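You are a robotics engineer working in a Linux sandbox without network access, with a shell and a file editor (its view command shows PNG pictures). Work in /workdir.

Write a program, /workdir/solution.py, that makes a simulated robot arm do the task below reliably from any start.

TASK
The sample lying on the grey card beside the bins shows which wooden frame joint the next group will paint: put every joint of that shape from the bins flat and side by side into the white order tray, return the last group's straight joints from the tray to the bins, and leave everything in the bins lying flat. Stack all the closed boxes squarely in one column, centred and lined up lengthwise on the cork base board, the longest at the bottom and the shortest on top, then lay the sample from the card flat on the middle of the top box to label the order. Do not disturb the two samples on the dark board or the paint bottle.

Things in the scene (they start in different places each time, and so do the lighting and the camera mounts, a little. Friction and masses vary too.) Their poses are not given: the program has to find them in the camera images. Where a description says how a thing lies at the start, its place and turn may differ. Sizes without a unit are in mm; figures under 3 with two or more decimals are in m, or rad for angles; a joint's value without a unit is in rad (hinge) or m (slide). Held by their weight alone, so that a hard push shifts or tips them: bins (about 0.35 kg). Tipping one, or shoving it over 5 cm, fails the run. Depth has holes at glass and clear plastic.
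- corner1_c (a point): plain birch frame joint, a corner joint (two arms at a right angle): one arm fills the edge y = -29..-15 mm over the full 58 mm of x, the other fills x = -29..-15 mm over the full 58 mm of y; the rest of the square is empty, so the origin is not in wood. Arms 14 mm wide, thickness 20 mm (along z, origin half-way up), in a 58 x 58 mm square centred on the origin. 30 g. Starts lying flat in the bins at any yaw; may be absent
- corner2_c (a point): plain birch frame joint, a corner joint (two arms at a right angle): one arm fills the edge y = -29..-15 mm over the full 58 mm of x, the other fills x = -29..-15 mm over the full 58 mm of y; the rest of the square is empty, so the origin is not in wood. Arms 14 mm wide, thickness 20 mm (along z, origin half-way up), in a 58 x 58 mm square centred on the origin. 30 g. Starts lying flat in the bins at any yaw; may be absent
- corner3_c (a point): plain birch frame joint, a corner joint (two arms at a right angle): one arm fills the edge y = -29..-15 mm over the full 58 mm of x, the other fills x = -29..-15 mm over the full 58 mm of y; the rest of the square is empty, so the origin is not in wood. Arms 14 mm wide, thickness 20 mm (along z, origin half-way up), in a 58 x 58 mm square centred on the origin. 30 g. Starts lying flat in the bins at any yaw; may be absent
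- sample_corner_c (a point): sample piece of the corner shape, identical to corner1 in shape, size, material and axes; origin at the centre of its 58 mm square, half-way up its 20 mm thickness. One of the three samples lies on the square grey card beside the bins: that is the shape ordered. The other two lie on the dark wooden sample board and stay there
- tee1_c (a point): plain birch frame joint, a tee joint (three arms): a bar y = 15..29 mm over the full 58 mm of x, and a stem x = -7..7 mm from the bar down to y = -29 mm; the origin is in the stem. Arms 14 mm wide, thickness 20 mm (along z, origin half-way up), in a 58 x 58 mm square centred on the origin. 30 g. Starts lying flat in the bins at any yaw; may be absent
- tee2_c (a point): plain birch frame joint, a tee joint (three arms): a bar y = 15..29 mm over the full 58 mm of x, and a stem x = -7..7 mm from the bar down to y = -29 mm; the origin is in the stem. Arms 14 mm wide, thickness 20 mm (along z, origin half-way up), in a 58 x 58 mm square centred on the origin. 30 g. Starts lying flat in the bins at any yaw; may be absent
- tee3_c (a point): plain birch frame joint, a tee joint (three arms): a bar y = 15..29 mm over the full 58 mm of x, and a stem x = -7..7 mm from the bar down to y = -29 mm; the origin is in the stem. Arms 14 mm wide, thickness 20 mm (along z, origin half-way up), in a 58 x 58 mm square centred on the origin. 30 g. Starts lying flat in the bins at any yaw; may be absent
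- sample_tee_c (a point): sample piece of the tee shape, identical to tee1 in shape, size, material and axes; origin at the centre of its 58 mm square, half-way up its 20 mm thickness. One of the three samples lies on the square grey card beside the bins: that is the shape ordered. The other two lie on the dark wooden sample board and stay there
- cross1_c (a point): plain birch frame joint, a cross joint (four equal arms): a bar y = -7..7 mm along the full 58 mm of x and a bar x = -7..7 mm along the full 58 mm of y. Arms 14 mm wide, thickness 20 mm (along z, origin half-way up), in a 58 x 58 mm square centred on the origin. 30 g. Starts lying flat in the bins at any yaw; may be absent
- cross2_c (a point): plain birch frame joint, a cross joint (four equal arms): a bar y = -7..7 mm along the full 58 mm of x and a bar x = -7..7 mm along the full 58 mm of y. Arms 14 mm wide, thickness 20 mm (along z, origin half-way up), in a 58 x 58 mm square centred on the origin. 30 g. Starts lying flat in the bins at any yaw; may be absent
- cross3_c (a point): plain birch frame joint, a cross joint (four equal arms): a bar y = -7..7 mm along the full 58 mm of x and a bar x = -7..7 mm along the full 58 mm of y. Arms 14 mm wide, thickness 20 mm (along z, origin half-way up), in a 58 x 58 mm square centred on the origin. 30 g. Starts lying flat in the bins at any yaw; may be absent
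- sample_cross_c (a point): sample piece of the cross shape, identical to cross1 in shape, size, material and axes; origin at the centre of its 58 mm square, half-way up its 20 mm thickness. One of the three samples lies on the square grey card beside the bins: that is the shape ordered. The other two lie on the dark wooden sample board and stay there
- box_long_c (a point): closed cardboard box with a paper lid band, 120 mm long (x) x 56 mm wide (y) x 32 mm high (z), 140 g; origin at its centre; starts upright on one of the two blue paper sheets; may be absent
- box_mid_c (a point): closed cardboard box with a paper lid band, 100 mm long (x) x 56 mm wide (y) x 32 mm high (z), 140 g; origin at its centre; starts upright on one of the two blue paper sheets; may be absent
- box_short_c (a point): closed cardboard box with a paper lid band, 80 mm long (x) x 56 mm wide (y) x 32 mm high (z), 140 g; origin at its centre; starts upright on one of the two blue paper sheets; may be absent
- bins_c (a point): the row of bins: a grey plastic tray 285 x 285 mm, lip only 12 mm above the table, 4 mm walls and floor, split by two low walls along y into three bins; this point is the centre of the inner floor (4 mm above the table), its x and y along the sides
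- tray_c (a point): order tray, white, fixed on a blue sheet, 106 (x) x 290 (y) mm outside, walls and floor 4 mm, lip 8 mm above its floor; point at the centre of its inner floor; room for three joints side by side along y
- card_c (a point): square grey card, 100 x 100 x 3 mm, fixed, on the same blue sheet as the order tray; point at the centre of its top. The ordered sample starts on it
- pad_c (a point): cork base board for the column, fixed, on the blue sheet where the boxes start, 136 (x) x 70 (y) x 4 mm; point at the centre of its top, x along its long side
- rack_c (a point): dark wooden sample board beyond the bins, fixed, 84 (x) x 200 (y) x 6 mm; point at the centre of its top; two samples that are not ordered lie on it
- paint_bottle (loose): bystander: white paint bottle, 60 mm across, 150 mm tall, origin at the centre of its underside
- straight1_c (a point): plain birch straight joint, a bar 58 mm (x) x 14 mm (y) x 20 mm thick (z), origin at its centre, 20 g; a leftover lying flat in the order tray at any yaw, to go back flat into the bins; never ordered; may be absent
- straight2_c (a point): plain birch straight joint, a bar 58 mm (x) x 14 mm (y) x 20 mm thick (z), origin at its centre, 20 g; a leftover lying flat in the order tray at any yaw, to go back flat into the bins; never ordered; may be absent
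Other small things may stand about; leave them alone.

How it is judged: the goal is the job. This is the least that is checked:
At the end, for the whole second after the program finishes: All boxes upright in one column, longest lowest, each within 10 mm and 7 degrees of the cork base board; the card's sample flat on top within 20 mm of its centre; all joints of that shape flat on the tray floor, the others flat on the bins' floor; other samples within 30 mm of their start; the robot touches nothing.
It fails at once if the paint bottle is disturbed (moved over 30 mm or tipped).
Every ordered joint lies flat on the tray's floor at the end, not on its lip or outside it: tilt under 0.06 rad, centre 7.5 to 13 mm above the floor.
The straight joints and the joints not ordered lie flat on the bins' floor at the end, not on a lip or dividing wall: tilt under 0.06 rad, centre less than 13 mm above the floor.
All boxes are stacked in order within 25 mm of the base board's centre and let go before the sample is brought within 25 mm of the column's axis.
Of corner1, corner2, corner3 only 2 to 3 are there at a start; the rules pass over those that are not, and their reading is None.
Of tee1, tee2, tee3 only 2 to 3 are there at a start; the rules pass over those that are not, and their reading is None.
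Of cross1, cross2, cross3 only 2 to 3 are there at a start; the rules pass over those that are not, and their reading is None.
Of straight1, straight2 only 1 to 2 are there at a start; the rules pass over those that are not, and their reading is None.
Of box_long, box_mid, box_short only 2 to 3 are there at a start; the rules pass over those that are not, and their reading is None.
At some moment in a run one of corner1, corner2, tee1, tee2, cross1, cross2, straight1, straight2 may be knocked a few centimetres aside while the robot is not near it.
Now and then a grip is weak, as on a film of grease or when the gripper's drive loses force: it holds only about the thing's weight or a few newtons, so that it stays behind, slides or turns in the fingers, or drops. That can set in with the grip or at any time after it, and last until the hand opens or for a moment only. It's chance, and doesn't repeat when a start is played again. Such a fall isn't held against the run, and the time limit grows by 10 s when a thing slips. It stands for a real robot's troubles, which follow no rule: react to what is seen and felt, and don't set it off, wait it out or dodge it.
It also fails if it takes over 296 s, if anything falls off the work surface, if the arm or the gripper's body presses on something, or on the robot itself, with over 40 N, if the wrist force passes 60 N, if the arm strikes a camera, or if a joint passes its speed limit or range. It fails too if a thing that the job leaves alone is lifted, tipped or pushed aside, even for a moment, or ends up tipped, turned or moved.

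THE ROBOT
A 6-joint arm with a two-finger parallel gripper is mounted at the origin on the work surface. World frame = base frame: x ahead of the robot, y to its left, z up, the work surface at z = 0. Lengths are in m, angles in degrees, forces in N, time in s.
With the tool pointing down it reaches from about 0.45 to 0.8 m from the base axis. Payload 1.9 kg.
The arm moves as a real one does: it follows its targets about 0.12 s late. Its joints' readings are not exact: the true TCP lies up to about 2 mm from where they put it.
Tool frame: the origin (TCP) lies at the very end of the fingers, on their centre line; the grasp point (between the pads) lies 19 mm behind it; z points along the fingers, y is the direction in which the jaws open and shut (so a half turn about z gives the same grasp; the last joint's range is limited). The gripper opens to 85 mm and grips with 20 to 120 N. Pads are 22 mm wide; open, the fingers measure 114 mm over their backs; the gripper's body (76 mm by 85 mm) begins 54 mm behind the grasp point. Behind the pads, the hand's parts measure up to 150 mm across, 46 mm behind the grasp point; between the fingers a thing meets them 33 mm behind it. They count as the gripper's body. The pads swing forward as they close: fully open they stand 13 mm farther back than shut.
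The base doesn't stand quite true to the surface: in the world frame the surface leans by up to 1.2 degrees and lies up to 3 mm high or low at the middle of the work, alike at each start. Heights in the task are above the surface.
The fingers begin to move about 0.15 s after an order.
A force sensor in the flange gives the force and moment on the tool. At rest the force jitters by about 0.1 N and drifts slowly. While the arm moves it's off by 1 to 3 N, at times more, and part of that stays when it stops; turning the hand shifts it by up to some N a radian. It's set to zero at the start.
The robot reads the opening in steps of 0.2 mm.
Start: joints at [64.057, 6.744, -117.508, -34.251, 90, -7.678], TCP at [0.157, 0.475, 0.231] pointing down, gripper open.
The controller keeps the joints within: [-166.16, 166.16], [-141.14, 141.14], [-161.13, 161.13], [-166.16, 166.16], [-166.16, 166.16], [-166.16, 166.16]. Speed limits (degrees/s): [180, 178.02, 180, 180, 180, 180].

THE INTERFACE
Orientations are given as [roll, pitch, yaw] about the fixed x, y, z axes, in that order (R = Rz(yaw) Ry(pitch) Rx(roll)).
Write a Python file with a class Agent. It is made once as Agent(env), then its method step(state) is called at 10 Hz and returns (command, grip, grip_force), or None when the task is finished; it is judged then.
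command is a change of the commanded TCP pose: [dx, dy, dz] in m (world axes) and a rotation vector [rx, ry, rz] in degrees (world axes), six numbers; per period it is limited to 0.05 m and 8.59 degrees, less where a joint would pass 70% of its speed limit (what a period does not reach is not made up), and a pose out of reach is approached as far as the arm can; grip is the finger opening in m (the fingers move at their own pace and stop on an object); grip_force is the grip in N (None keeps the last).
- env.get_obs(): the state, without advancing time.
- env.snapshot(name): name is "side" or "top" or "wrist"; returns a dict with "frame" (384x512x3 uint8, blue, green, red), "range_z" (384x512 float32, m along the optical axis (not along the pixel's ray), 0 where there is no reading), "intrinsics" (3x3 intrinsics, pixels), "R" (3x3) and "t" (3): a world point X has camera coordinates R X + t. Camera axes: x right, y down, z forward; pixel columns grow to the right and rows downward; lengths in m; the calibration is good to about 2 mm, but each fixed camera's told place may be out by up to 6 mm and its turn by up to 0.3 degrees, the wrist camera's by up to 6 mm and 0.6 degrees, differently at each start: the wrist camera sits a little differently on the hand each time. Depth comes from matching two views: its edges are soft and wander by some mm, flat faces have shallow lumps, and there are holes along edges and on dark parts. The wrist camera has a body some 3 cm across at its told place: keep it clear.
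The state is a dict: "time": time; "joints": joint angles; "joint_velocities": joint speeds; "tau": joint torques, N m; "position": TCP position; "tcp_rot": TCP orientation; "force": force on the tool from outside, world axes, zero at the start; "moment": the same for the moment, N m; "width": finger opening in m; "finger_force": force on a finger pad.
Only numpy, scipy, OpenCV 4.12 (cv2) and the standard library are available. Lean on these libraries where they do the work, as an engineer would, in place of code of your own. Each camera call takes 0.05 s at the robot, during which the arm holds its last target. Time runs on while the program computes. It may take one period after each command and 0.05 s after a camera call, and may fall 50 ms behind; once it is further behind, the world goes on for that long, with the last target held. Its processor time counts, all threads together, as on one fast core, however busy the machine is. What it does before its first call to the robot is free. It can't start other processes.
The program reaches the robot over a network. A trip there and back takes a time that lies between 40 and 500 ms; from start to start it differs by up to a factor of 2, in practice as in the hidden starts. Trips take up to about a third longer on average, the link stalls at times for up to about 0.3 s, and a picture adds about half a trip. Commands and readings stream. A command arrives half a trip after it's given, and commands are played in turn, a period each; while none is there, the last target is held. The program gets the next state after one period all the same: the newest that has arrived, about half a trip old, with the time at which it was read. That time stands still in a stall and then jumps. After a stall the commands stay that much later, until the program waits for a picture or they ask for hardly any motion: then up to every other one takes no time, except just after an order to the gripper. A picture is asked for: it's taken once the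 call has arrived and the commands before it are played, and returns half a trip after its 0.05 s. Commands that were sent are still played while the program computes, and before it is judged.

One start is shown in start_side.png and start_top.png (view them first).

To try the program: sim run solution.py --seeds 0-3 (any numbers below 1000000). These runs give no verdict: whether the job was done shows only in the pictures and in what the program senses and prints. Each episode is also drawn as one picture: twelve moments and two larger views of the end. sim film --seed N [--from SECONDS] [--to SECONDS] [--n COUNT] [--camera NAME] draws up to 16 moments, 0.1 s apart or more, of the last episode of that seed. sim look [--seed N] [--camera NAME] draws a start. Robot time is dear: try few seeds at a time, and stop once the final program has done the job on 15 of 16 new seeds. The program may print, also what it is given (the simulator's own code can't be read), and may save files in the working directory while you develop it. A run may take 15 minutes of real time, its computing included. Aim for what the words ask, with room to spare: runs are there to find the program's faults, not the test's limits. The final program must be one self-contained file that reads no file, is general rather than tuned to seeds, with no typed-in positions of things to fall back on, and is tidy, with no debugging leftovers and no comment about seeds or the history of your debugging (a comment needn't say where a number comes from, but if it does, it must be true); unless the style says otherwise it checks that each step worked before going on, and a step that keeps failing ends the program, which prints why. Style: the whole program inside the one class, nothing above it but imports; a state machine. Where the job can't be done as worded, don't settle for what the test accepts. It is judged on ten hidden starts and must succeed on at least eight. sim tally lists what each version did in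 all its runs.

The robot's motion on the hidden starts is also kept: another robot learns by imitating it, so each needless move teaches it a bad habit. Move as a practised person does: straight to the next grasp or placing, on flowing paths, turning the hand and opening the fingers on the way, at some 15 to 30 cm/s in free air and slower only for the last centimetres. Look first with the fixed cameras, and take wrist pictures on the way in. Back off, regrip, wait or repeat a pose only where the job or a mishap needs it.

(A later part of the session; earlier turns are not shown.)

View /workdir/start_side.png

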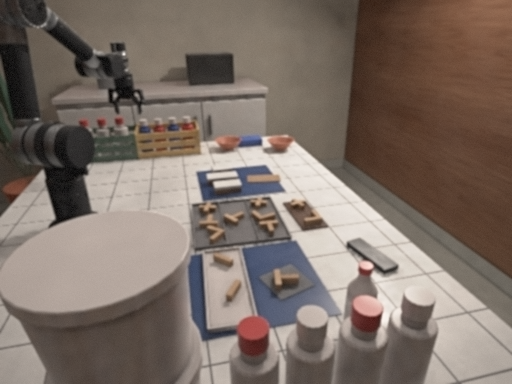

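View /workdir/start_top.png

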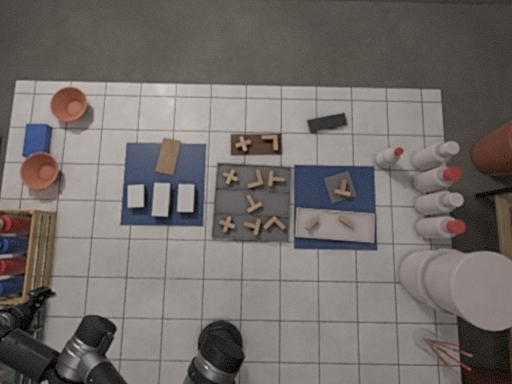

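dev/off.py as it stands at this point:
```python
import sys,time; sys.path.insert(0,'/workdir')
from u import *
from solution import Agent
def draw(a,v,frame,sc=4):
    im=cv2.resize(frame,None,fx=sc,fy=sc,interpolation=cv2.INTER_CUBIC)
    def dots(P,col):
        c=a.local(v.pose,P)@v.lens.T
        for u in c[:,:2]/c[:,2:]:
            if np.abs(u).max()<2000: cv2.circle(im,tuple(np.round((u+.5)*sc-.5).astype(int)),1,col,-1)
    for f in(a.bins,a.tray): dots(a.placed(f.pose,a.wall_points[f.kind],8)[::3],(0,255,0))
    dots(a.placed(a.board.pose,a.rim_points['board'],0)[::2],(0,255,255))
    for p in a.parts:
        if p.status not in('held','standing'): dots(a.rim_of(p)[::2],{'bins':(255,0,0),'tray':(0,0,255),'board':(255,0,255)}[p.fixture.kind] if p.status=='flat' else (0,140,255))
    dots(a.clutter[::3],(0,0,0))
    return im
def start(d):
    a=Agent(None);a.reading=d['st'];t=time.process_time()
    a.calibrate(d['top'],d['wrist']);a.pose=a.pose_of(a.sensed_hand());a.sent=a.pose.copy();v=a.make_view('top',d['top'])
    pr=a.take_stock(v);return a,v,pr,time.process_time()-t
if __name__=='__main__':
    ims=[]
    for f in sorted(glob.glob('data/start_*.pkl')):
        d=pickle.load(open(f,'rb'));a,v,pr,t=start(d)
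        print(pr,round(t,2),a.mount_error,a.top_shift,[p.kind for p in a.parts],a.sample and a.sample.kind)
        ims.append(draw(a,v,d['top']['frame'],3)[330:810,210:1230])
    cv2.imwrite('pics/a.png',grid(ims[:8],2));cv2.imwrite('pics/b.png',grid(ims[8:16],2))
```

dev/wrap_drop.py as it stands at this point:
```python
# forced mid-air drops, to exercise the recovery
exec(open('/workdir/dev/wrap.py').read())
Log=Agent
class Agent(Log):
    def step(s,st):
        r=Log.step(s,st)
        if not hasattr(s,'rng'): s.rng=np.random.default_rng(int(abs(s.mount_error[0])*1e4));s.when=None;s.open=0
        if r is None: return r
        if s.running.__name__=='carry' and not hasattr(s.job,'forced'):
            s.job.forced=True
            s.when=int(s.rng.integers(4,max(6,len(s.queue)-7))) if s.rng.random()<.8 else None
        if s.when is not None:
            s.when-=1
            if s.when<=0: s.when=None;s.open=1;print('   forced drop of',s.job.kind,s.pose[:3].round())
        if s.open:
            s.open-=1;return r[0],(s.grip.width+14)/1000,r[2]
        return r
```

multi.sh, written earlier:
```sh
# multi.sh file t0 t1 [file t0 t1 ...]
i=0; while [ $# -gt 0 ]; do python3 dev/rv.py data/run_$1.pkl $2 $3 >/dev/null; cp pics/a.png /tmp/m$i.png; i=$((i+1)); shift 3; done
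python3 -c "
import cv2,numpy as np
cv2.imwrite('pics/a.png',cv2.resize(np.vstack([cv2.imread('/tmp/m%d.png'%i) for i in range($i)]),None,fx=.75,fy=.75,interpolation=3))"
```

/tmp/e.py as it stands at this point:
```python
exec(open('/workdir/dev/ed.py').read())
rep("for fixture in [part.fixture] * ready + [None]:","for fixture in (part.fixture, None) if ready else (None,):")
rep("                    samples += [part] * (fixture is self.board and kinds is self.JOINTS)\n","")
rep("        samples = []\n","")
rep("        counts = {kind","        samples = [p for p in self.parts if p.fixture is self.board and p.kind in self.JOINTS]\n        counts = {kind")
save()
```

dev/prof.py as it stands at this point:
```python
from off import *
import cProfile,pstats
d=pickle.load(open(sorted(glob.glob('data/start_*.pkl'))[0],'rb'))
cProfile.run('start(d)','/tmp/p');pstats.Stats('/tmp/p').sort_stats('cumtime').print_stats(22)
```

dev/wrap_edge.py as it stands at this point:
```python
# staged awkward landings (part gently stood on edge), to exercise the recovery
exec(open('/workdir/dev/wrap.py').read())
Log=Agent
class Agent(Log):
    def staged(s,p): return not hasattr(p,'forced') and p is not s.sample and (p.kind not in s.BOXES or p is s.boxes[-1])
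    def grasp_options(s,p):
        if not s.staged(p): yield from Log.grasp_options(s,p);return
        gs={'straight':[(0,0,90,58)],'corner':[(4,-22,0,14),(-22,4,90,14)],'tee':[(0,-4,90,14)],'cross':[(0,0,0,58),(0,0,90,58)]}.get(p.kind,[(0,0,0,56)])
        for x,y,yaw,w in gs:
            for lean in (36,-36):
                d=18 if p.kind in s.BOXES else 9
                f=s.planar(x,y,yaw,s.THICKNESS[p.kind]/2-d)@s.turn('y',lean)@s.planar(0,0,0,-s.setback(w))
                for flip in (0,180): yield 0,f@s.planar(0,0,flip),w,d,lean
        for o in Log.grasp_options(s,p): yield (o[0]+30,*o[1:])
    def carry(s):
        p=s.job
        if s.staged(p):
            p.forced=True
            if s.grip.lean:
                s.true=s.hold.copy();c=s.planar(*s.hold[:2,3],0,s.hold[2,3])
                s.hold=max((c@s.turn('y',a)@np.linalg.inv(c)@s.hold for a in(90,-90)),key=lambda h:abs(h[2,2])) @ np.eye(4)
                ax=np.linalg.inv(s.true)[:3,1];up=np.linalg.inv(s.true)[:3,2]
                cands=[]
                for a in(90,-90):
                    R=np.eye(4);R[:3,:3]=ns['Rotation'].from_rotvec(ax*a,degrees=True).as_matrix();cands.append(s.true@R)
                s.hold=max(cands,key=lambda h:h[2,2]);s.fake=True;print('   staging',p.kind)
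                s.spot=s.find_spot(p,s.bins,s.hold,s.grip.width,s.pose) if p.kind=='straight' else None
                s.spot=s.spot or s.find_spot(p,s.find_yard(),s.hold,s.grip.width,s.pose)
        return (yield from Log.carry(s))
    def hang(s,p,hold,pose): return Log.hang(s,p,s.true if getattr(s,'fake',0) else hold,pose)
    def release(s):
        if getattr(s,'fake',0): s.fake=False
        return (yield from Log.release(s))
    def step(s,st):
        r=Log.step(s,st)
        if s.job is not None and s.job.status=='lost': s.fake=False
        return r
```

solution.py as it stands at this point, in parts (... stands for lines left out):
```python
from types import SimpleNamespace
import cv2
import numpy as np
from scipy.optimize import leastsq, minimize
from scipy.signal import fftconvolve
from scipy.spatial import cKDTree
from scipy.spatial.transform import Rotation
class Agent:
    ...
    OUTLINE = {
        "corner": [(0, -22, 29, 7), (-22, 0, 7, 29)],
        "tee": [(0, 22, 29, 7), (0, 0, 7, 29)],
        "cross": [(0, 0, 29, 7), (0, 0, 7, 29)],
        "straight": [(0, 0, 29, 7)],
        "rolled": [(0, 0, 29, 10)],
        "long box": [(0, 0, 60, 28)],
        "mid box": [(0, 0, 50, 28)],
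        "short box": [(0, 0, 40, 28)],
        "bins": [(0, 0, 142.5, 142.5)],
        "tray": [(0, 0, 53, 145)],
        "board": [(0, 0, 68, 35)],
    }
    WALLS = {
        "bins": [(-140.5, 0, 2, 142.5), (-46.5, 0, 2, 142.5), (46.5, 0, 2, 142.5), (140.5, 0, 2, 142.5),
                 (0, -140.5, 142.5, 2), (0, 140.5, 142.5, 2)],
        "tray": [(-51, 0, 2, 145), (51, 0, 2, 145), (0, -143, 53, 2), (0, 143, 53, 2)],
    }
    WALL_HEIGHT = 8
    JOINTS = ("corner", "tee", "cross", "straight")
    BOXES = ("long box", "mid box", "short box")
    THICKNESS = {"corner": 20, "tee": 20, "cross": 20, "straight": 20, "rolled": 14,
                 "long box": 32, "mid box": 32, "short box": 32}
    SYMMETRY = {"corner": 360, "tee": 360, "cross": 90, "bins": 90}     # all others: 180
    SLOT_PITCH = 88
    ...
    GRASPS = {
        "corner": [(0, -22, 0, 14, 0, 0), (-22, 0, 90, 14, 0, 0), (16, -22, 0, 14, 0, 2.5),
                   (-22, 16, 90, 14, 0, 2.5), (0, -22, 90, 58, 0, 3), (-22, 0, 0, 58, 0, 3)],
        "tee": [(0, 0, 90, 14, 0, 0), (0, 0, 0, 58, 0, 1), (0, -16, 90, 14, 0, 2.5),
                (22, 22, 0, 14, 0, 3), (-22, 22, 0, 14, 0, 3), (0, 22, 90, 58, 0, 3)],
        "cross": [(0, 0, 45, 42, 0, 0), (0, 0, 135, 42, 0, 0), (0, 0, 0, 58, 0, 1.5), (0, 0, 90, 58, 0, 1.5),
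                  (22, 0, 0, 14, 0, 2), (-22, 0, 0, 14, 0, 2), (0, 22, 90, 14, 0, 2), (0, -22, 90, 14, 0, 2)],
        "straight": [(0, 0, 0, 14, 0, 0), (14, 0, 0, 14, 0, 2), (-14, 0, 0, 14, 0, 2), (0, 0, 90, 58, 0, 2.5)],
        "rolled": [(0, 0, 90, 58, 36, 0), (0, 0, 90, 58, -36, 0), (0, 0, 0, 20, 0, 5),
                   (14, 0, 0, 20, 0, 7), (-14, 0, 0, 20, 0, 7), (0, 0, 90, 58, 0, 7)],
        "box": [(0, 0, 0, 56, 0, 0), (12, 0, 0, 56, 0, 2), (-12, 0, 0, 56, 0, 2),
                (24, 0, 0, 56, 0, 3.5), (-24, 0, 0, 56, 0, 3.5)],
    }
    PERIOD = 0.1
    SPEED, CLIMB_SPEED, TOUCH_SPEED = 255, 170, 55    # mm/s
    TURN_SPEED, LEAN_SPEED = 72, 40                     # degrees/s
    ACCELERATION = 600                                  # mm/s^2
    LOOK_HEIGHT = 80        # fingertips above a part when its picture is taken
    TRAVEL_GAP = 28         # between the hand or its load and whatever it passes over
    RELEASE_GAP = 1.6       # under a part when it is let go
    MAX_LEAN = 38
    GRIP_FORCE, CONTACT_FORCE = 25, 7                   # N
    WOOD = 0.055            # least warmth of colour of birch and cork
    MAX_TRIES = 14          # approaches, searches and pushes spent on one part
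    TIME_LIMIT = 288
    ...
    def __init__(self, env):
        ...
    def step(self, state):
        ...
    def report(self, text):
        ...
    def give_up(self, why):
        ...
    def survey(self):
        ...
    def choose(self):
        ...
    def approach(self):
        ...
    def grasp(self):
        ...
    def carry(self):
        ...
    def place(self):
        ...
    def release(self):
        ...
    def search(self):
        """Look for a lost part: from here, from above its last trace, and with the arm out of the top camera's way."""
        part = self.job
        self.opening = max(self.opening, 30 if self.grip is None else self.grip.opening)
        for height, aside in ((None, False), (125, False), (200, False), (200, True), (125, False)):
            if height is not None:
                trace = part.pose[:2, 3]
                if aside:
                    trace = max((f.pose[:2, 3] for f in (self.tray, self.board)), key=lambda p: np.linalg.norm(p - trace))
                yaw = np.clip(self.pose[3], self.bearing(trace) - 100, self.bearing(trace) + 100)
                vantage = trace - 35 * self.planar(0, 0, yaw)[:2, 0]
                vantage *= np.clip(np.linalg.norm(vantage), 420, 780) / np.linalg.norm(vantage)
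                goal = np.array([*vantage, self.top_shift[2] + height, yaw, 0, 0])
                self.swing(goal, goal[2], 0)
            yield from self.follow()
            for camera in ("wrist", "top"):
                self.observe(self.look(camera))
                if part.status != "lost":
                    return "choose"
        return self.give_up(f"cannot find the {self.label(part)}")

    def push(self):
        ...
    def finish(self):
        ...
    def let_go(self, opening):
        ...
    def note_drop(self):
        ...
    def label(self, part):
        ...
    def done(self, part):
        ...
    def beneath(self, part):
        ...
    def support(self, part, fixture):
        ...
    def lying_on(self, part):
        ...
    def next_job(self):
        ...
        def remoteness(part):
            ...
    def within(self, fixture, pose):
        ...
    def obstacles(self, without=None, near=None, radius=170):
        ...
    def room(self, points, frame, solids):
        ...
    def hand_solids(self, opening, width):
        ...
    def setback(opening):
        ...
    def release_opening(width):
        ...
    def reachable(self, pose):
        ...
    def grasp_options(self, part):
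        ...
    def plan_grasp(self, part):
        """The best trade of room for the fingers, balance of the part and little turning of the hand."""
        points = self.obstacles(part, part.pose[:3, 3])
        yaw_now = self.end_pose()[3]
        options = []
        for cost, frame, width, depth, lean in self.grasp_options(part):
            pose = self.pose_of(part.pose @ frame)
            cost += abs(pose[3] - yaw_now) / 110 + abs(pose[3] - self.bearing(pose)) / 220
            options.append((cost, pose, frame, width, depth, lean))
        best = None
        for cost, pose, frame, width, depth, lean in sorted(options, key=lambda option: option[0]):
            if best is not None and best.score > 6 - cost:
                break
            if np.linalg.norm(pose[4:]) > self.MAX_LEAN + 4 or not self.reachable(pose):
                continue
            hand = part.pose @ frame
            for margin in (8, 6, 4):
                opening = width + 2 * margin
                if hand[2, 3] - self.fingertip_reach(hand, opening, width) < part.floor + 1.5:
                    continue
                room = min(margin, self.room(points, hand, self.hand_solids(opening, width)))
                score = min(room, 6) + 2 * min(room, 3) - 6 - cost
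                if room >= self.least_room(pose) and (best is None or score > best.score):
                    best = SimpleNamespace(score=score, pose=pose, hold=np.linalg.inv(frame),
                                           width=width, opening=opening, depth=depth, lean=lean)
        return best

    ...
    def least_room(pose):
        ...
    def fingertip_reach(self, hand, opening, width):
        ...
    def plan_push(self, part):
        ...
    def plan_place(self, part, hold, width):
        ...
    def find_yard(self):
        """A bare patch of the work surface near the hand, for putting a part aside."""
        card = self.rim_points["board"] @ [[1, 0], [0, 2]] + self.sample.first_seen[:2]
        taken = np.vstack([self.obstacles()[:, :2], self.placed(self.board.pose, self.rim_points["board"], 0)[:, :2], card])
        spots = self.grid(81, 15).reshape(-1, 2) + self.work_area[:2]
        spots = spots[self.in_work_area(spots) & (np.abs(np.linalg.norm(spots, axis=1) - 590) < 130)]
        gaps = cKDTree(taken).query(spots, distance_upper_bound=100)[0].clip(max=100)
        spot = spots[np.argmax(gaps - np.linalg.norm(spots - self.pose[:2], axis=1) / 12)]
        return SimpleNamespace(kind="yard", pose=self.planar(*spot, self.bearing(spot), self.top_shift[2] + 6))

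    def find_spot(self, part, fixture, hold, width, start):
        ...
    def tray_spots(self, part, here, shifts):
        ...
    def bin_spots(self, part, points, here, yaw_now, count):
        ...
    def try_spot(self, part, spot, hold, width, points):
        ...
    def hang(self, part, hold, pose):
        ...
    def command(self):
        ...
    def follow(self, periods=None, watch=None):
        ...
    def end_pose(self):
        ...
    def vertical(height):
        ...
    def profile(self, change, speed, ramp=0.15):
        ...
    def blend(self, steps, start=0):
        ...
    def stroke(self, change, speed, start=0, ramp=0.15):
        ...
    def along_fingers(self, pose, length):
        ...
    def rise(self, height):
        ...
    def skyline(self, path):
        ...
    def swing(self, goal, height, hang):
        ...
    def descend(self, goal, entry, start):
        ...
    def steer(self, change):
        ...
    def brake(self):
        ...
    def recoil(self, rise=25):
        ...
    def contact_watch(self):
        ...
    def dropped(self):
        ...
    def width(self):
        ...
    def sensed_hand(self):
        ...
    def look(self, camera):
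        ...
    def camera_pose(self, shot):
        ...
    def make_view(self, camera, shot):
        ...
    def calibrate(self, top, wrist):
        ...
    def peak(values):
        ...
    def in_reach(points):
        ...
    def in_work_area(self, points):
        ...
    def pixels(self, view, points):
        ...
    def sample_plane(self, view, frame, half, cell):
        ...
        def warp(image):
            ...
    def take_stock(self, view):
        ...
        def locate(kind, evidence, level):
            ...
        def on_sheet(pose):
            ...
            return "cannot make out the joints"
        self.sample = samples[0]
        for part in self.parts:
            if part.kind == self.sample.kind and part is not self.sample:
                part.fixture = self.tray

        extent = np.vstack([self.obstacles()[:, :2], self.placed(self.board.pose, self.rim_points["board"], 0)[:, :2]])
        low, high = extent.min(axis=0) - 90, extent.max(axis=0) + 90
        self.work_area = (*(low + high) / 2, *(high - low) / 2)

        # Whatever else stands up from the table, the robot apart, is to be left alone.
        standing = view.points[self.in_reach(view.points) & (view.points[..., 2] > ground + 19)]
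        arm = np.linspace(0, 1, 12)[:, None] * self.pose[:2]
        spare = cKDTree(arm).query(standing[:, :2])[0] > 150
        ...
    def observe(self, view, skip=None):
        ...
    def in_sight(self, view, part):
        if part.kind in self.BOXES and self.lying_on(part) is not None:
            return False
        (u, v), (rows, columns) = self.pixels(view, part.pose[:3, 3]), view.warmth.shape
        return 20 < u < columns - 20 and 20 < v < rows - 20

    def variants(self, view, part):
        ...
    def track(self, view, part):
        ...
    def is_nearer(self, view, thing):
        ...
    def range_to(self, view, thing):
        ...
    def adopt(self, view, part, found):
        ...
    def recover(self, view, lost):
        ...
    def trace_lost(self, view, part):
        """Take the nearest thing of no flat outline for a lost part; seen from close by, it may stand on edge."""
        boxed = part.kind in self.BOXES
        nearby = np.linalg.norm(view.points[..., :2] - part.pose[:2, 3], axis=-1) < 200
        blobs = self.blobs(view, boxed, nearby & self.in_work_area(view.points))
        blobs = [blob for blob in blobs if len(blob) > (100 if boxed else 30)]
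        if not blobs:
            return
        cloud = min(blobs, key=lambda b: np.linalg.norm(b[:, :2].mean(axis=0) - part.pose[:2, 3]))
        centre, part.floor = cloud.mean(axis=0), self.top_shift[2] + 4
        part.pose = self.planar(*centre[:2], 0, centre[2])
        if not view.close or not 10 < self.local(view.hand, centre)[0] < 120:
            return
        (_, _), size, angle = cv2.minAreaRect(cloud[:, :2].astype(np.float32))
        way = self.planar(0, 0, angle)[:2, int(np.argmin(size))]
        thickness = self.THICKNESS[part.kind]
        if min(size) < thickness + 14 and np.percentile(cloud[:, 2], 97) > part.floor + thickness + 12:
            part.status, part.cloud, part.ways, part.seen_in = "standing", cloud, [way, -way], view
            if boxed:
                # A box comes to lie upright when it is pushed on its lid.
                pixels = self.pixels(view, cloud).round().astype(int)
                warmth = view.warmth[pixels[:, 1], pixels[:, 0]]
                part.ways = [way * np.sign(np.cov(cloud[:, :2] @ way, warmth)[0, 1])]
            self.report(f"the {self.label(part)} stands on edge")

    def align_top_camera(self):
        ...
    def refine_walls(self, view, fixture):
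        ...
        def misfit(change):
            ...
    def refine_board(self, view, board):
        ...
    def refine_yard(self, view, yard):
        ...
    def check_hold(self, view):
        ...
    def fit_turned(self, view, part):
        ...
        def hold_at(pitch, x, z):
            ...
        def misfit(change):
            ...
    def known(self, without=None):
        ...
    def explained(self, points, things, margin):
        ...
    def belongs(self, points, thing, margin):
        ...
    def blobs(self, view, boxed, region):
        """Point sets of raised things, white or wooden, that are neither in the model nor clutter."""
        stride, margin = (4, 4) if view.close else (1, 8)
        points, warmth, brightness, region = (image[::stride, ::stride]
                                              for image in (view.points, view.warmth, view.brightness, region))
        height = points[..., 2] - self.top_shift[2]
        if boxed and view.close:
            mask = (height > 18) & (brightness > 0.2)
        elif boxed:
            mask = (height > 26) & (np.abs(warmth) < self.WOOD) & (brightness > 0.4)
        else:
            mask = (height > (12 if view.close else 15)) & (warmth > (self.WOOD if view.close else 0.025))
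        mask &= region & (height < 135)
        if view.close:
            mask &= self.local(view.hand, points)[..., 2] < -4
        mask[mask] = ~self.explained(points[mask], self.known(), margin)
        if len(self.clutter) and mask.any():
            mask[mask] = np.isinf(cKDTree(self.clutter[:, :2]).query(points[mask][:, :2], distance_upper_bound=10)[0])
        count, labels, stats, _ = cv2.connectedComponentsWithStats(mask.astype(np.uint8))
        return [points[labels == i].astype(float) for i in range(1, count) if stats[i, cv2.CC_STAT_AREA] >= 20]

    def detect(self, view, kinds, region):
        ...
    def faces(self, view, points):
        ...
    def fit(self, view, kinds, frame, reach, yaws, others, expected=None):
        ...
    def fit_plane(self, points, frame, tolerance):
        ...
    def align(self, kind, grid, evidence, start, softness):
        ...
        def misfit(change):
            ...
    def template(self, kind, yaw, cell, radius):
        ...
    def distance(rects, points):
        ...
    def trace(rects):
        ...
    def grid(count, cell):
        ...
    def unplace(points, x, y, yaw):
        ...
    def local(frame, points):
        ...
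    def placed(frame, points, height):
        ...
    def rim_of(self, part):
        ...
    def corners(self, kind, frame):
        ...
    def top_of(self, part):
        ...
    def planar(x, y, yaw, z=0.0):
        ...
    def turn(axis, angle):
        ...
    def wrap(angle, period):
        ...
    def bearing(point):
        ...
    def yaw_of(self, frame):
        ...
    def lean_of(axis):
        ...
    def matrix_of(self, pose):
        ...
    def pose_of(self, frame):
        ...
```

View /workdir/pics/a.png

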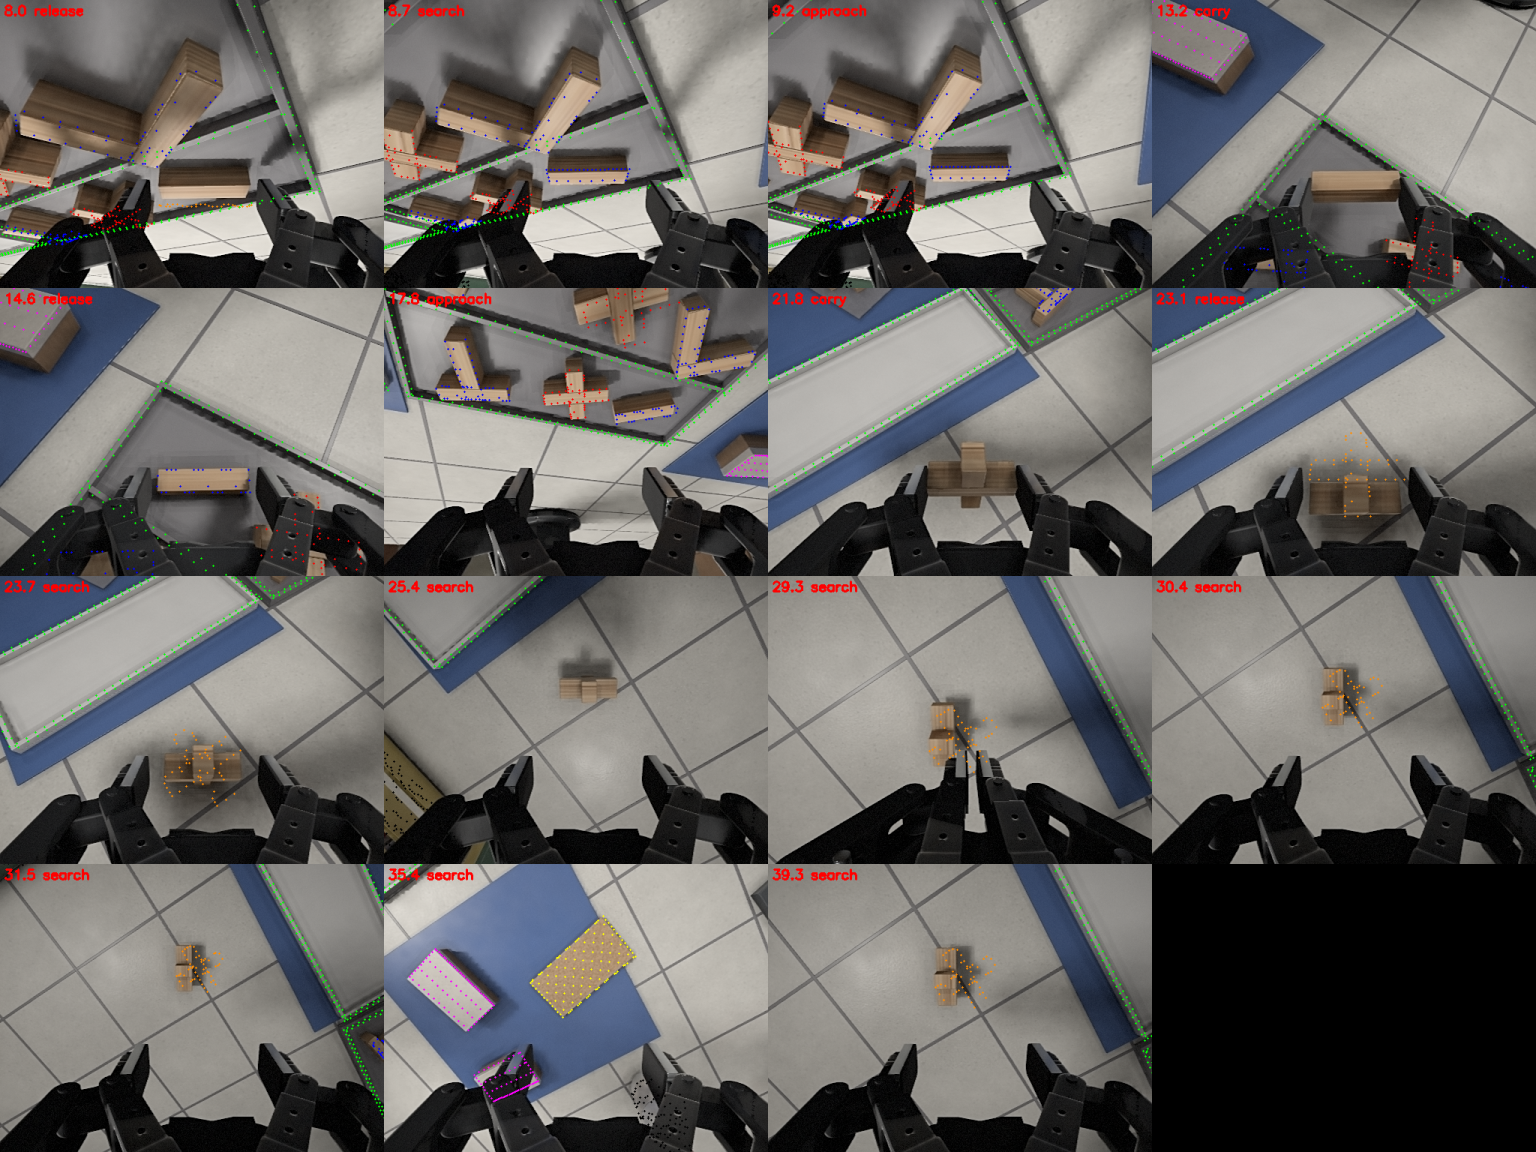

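```bash
cd /workdir; export OMP_NUM_THREADS=1 OPENBLAS_NUM_THREADS=1; cat > /tmp/e.py <<'E'
exec(open('/workdir/dev/ed.py').read())
rep("extent.min(axis=0) - 90, extent.max(axis=0) + 90","extent.min(axis=0) - 120, extent.max(axis=0) + 120")
rep("spots = spots[self.in_work_area(spots) & (np.abs(np.linalg.norm(spots, axis=1) - 590) < 130)]","spots = spots[(self.distance([self.work_area], spots) < -110) & (np.abs(np.linalg.norm(spots, axis=1) - 590) < 140)]")
save()
E
python3 /tmp/e.py; time sim run dev/wrap_edge.py --seeds 9-12
```

```text
seed 9: stopped at 20.22 s: the force at the wrist passed 60 N (20.22 s, 1.45 s of it while the program computed)
  peaks (forces smoothed over 0.04 s; joint_speed as a share of its limit): {'wrist_N': 61.78, 'joint_speed': 0.39}
  printed:
      0.0 s  to move: long box, mid box, sample, tee, tee, straight, straight
      7.7 s  long box set down
       staging mid box
     11.6 s  the mid box fell out of the fingers
     12.0 s  found the mid box 1 mm from its last place (flat)
     17.6 s  mid box set down
     20.1 s  the fingers touched something above the tee
seed 10: stopped at 110.62 s: the force at the wrist passed 60 N (110.62 s, 2.83 s of it while the program computed)
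  peaks (forces smoothed over 0.04 s; joint_speed as a share of its limit): {'wrist_N': 65.43, 'joint_speed': 0.45}
  printed:
      0.0 s  to move: mid box, short box, cross, sample, cross, straight, cross
       staging straight
     10.1 s  found the tee 7 mm from its last place (flat)
     10.4 s  straight set down, but it is not right yet
     11.1 s  found the straight 5 mm from its last place (flat)
     16.8 s  the tee has moved
     17.1 s  straight set down
       staging cross
     26.0 s  cross set down, but it is not right yet
     28.8 s  the cross stands on edge
     28.9 s  pushing the cross
     32.7 s  found the cross 40 mm from its last place (tilted)
     38.8 s  cross set down
       staging cross
     48.0 s  cross set down, but it is not right yet
     50.6 s  the cross stands on edge
     50.7 s  pushing the cross
     54.7 s  the cross stands on edge
     54.8 s  pushing the cross
     57.2 s  the cross stands on edge
     57.3 s  pushing the cross
     60.1 s  found the cross 15 mm from its last place (tilted)
     63.3 s  the cross fell out of the fingers
     63.9 s  found the cross 6 mm from its last place (tilted)
     70.1 s  cross set down
       staging cross
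     77.5 s  cross set down, but it is not right yet
     79.9 s  the cross stands on edge
     80.0 s  pushing the cross
     83.9 s  found the cross 38 mm from its last place (flat)
     91.1 s  the cross has slid 8 mm and turned 0 degrees in the fingers
     92.3 s  cross set down
    100.5 s  mid box set down
       staging short box
    107.6 s  short box set down, but it is not right yet
    108.3 s  the short box stands on edge
    108.4 s  pushing the short box
seed 11: ran (51.38 s, 0.98 s of it while the program computed)
  peaks (forces smoothed over 0.04 s; joint_speed as a share of its limit): {'wrist_N': 6.57, 'joint_speed': 0.51}
  printed:
      0.0 s  to move: mid box, short box, cross, sample, cross, straight, straight
      7.3 s  straight set down
     12.7 s  cross set down
     18.3 s  straight set down
     23.9 s  cross set down
     30.4 s  the cross has moved
     30.7 s  mid box set down
       staging short box
     38.0 s  short box set down, but it is not right yet
     49.9 s  giving up: cannot find the short box
    /workdir/data/run_1799221538082.pkl
seed 12: stopped at 36.75 s: the force at the wrist passed 60 N (36.75 s, 1.05 s of it while the program computed)
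  peaks (forces smoothed over 0.04 s; joint_speed as a share of its limit): {'wrist_N': 60.46, 'joint_speed': 0.45}
  printed:
      0.0 s  to move: mid box, long box, short box, sample, tee, tee, tee, straight
      9.3 s  straight set down
       staging tee
     16.3 s  tee set down, but it is not right yet
       staging tee
     21.6 s  found the tee 88 mm from its last place (tilted)
     25.5 s  found the tee 23 mm from its last place (flat)
     25.5 s  found the straight 9 mm from its last place (unsure)
     25.8 s  tee set down, but it is not right yet
     26.3 s  found the cross 7 mm from its last place (tilted)
     28.0 s  the tee stands on edge
     28.1 s  pushing the tee
     32.1 s  found the tee 14 mm from its last place (flat)
     36.6 s  the fingers touched something above the tee
seed 9 drawn, picture: /workdir/pics/film_37_9.png
seed 10 drawn, picture: /workdir/pics/film_37_10.png
seed 11 drawn, picture: /workdir/pics/film_37_11.png
seed 12 drawn, picture: /workdir/pics/film_37_12.png
4 run

real	5m34.567s
user	0m0.057s
sys	0m0.020s
```

```bash
cd /workdir; export OMP_NUM_THREADS=1; sim film --seed 10 --from 107.5 --to 110.6 --n 8 --camera wrist; sim film --seed 9 --from 19.3 --to 20.2 --n 4 --camera wrist; sim film --seed 12 --from 35.8 --to 36.7 --n 4 --camera wrist; bash dev/multi.sh 1799221538082 37.5 50; python3 -c "
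import cv2,glob,os,numpy as np
fs=sorted(glob.glob('pics/part_*'),key=os.path.getmtime)[-3:];ims=[cv2.imread(f) for f in fs]+[cv2.imread('pics/a.png')]
cv2.imwrite('pics/c.png',np.vstack([cv2.resize(i,(1300,i.shape[0]*1300//i.shape[1])) for i in ims]))"
```

View /workdir/pics/c.png

```text
picture: /workdir/pics/part_1_10.png
picture: /workdir/pics/part_2_9.png
picture: /workdir/pics/part_3_12.png
```

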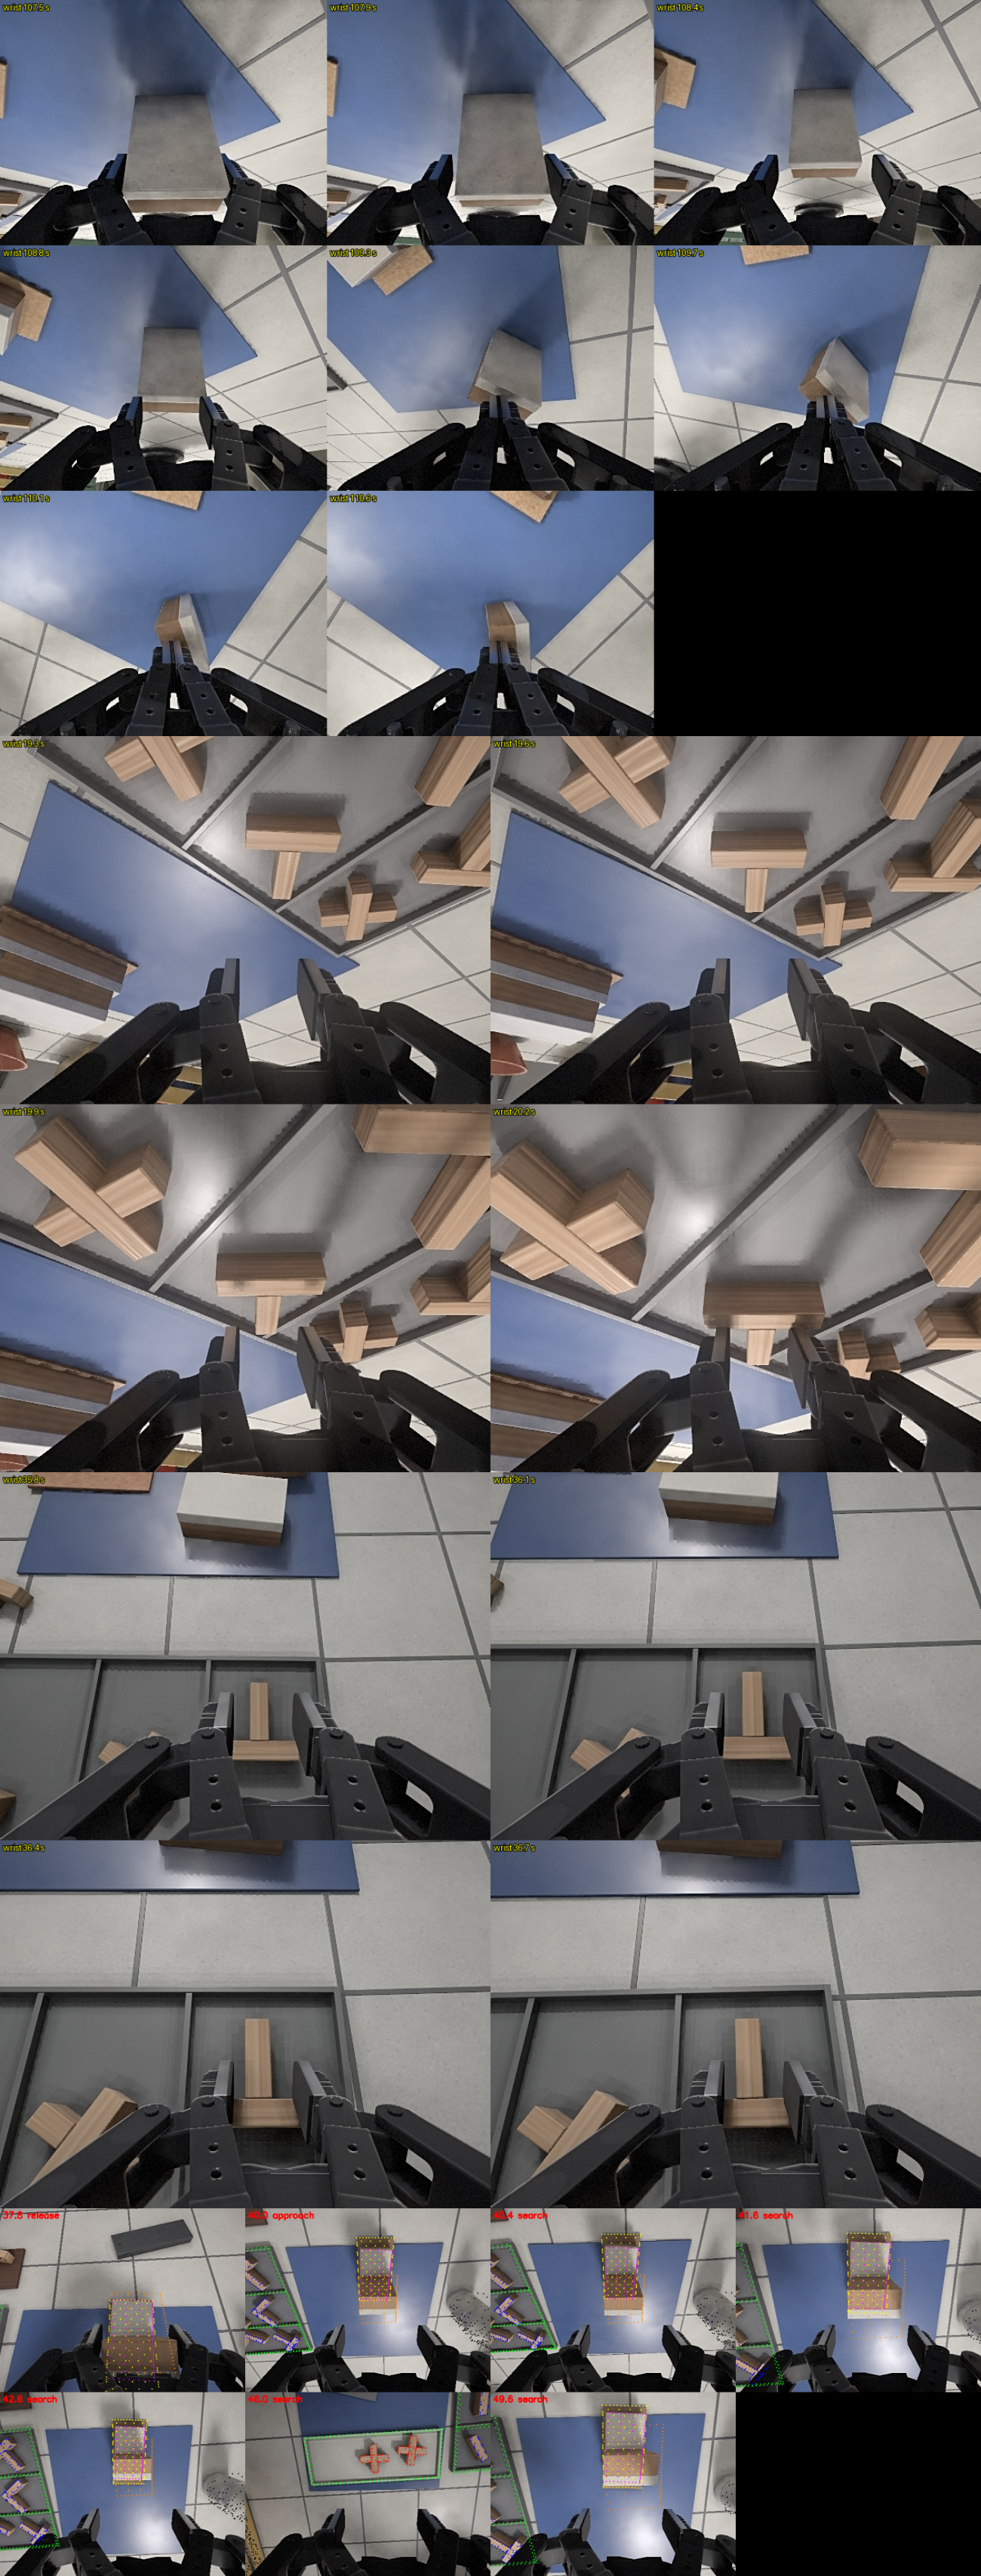

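```bash
cd /workdir; export OMP_NUM_THREADS=1 OPENBLAS_NUM_THREADS=1; cat > /tmp/e.py <<'E'
exec(open('/workdir/dev/ed.py').read())
rep('''            hand = part.pose @ frame
            for margin''','''            hand = part.pose @ frame
            # A hand that is not square to the part can meet the part's own other arms.
            nearby = points if frame[2, 2] > 0.998 else np.vstack([points, self.rim_of(part)])
            for margin''')
rep("room = min(margin, self.room(points, hand, self.hand_solids(opening, width)))","room = min(margin, self.room(nearby, hand, self.hand_solids(opening, width)))")
rep('''        for height, aside in ((None, False), (125, False), (200, False), (200, True), (125, False)):
            if height is not None:
''','''        low = 150 if part.kind in self.BOXES else 100      # clear of the part even if it stands on end
        for height, aside in ((None, False), (low, False), (low + 60, False), (low + 60, True), (low, False)):
            if height is not None:
''')
rep("np.array([*vantage, self.top_shift[2] + height, yaw, 0, 0])","np.array([*vantage, min(self.skyline(trace[None])[0] + height, 260), yaw, 0, 0])")
cut("        if not view.close or not 10 < self.local(view.hand, centre)[0] < 120:","            part.status, part.cloud",'''        top = np.percentile(cloud[:, 2], 98)
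        if not view.close or view.hand[2, 2] < 0.99 or view.hand[2, 3] < top + 20:
            return
        ahead, aside, _ = self.local(view.hand, centre)
        outline = cloud[cloud[:, 2] > top - 6] if boxed else cloud
        _, size, angle = cv2.minAreaRect(outline[:, :2].astype(np.float32))
        way = self.planar(0, 0, angle)[:2, int(np.argmin(size))]
        thickness = self.THICKNESS[part.kind]
        if 15 < ahead < 100 and abs(aside) < 50 and min(size) < thickness + 14 and top > part.floor + thickness + 12:
''')
rep('''                pixels = self.pixels(view, cloud).round().astype(int)
                warmth = view.warmth[pixels[:, 1], pixels[:, 0]]
                part.ways = [way * np.sign(np.cov(cloud[:, :2] @ way, warmth)[0, 1])]''','''                columns, rows = self.pixels(view, outline).round().astype(int).T
                part.ways = [way * np.sign(np.cov(outline[:, :2] @ way, view.warmth[rows, columns])[0, 1])]''')
rep('''        mask &= region & (height < 135)
        if view.close:
            mask &= self.local(view.hand, points)[..., 2] < -4
''','''        mask &= region & (self.local(view.hand, points)[..., 2] < -4 if view.close else height < 135)
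''')
rep('''        return 20 < u < columns - 20 and 20 < v < rows - 20
''','''        ray = view.pose[:3, 3] - part.pose[:3, 3]
        steep = part is self.job or np.linalg.norm(ray[:2]) < 1.1 * ray[2]
        return steep and 20 < u < columns - 20 and 20 < v < rows - 20
''')
save()
E
python3 /tmp/e.py; cat > dev/off4.py <<'E'
from off import *
for f in sorted(glob.glob('data/start_*.pkl')):
    d=pickle.load(open(f,'rb'));a,v,pr,t=start(d);out=[]
    for p in a.parts:
        if not a.done(p):
            t=time.process_time();g=a.plan_grasp(p);t=time.process_time()-t
            if g is None: out.append(p.kind+':NONE');continue
            H=a.matrix_of(g.pose);so=a.hand_solids(g.opening,g.width)
            out.append('%s w%d d%d %.0f/%.0f'%(p.kind[:5],g.width,g.depth,a.room(a.obstacles(p),H,so),a.room(a.clutter,H,so)))
    print(pr,' | '.join(out))
E
python3 dev/off4.py
python3 - <<'E'
s=open('/workdir/dev/wrap_edge.py').read()
s=s.replace("return not hasattr(p,'forced') and p is not s.sample and (p.kind not in s.BOXES or p is s.boxes[-1])","return not hasattr(p,'forced') and p is s.boxes[-1]")
s=s.replace("s.spot=s.spot or s.find_spot(p,s.find_yard(),s.hold,s.grip.width,s.pose)","s.spot=s.spot or s.find_spot(p,s.find_yard(),s.hold,s.grip.width,s.pose);print('   spot',s.spot and s.spot[0].kind)")
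s+='''    def next_job(s):
        return next((b for b in s.boxes if not s.done(b)),None)
'''
open('/workdir/dev/wrap_box.py','w').write(s)
E
time sim run dev/wrap_box.py --seeds 1-2 ; sim run dev/wrap_drop.py --seeds 6-7
```

```text
None long  w56 d20 11/50 | mid b w56 d20 12/50 | short w56 d20 14/50 | tee w14 d15 23/50 | tee w14 d15 50/50 | tee w14 d15 16/50 | strai w14 d15 17/50 | strai w14 d15 12/50
None mid b w56 d20 7/50 | long  w56 d20 9/50 | short w56 d20 6/50 | tee w14 d15 50/50 | tee w14 d15 17/50 | tee w14 d15 25/50 | strai w14 d15 22/50
None mid b w56 d20 14/50 | long  w56 d20 15/50 | corne w14 d15 18/50 | corne w14 d15 49/50 | corne w14 d15 6/50 | strai w14 d9 50/50
None long  w56 d20 9/19 | short w56 d20 10/50 | cross w42 d15 50/50 | cross w42 d15 11/50 | cross w42 d15 18/50 | strai w14 d15 18/50
None long  w56 d20 50/50 | short w56 d20 50/50 | tee w14 d15 19/50 | tee w14 d15 50/50 | tee w14 d15 18/50 | strai w14 d15 8/50 | strai w14 d15 22/50
None short w56 d20 13/50 | mid b w56 d20 11/50 | cross w42 d15 10/50 | cross w42 d15 50/50 | cross w42 d15 11/50 | cross w42 d15 13/50 | strai w14 d15 13/50 | strai w14 d15 24/50
None long  w56 d20 12/50 | short w56 d20 15/50 | mid b w56 d20 19/50 | cross w42 d15 50/50 | cross w42 d15 7/50 | cross w42 d15 10/50 | strai w14 d15 28/50
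None mid b w56 d20 11/50 | short w56 d20 11/50 | cross w42 d15 11/50 | cross w42 d15 11/50 | cross w42 d15 50/50 | cross w42 d15 8/50 | strai w14 d15 21/50 | strai w14 d15 5/50
None long  w56 d20 50/50 | mid b w56 d20 31/50 | tee w14 d15 25/50 | tee w14 d15 14/50 | tee w14 d15 50/50 | strai w14 d15 19/50
None long  w56 d20 50/50 | mid b w56 d20 50/50 | tee w14 d15 50/50 | tee w14 d15 11/50 | tee w14 d15 18/50 | strai w14 d15 21/50 | strai w14 d15 22/43
None mid b w56 d20 50/50 | short w56 d20 43/50 | cross w42 d15 7/50 | cross w42 d15 50/50 | cross w42 d15 7/50 | strai w14 d15 21/50 | cross w42 d15 13/50
None mid b w56 d20 33/50 | short w56 d20 50/50 | cross w42 d15 12/50 | cross w42 d15 50/50 | cross w42 d15 8/50 | strai w14 d15 25/50 | strai w14 d15 20/50
None mid b w56 d20 8/50 | long  w56 d20 6/50 | short w56 d20 6/50 | tee w14 d15 50/50 | tee w14 d15 17/50 | tee w14 d15 26/50 | tee w14 d15 16/50 | strai w14 d15 15/50
None long  w56 d20 8/50 | short w56 d20 9/50 | mid b w56 d20 12/50 | cross w42 d15 8/50 | cross w42 d15 50/50 | cross w42 d15 8/50 | strai w14 d15 13/50
seed 1: ran (37.83 s, 0.68 s of it while the program computed)
  peaks (forces smoothed over 0.04 s; joint_speed as a share of its limit): {'wrist_N': 11.48, 'joint_speed': 0.45}
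  printed:
      0.0 s  to move: mid box, long box, short box, sample, tee, tee, straight
      7.0 s  long box set down
     12.3 s  mid box set down
       staging short box
       spot None
     19.2 s  short box set down, but it is not right yet
     22.9 s  the short box stands on edge
     23.0 s  pushing the short box
     36.4 s  giving up: cannot find the short box
    /workdir/data/run_1799221877603.pkl
seed 2: ran (31.43 s, 0.17 s of it while the program computed)
  peaks (forces smoothed over 0.04 s; joint_speed as a share of its limit): {'wrist_N': 5.66, 'joint_speed': 0.43}
  printed:
      0.0 s  to move: mid box, long box, corner, sample, corner, straight
      4.3 s  the long box fell out of the fingers
      4.9 s  found the long box 2 mm from its last place (flat)
     10.0 s  long box set down
       staging mid box
       spot yard
     17.0 s  mid box set down, but it is not right yet
     19.5 s  the mid box stands on edge
     19.6 s  pushing the mid box
     23.7 s  found the mid box 37 mm from its last place (flat)
     30.0 s  mid box set down
     30.1 s  giving up: no room to set down any of the parts that are left
    /workdir/data/run_1799221881095.pkl
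seed 1 drawn, picture: /workdir/pics/film_39_1.png
seed 2 drawn, picture: /workdir/pics/film_39_2.png
2 run
seed 6: ran (34.4 s, 0.58 s of it while the program computed)
  peaks (forces smoothed over 0.04 s; joint_speed as a share of its limit): {'wrist_N': 20.64, 'joint_speed': 0.3}
  printed:
      0.0 s  to move: long box, short box, mid box, sample, cross, cross, straight
       forced drop of long box [578. 290.  63.]
      5.6 s  the long box fell out of the fingers
      7.2 s  found the long box 22 mm from its last place (flat)
     11.4 s  long box set down
     17.5 s  mid box set down
       forced drop of short box [564. 320. 110.]
     22.3 s  the short box fell out of the fingers
     22.9 s  found the corner 61 mm from its last place (flat)
     33.0 s  giving up: cannot find the short box
    /workdir/data/run_1799221970565.pkl
seed 7: stopped at 85.78 s: the program stopped with an error, or used up its computing time (85.78 s, 0.73 s of it while the program computed)
  peaks (forces smoothed over 0.04 s; joint_speed as a share of its limit): {'wrist_N': 6.08, 'joint_speed': 0.45}
  printed:
    Traceback (most recent call last):
      File "/workdir/dev/wrap_drop.py", line 6, in step
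        r=Log.step(s,st)
      File "<string>", line 23, in step
    OSError: [Errno 27] File too large
      0.0 s  to move: mid box, short box, cross, cross, sample, cross, straight, straight
       forced drop of straight [420. 135.  63.]
      5.3 s  the straight fell out of the fingers
      5.9 s  found the straight 31 mm from its last place (flat)
     13.1 s  straight set down, but it is not right yet
     13.8 s  found the straight 7 mm from its last place (flat)
       forced drop of cross [490. -26.  58.]
     20.3 s  the cross fell out of the fingers
     21.1 s  found the cross 12 mm from its last place (unsure)
       forced drop of straight [495. -49.  64.]
     26.1 s  the straight fell out of the fingers
     28.1 s  found the straight 4 mm from its last place (tilted)
     33.2 s  straight set down
     40.8 s  cross set down
     47.2 s  cross set down
     53.9 s  cross set down
       forced drop of mid box [ 465. -301.   72.]
     59.7 s  the mid box fell out of the fingers
     61.5 s  found the mid box 38 mm from its last place (flat)
     66.4 s  mid box set down
     72.0 s  short box set down
       forced drop of cross [576. 212.  68.]
     77.8 s  the sample fell out of the fingers
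     78.3 s  found the sample 30 mm from its last place (tilted)
     85.0 s  sample set down
     85.7 s  job done; boxes and sample off the board's centre by 1.1, 0.0, 1.1 mm
    /workdir/data/run_1799222120294.pkl
seed 6 drawn, picture: /workdir/pics/film_41_6.png
seed 7 drawn, picture: /workdir/pics/film_41_7.png
2 run

real	1m58.409s
user	0m0.074s
sys	0m0.008s
```

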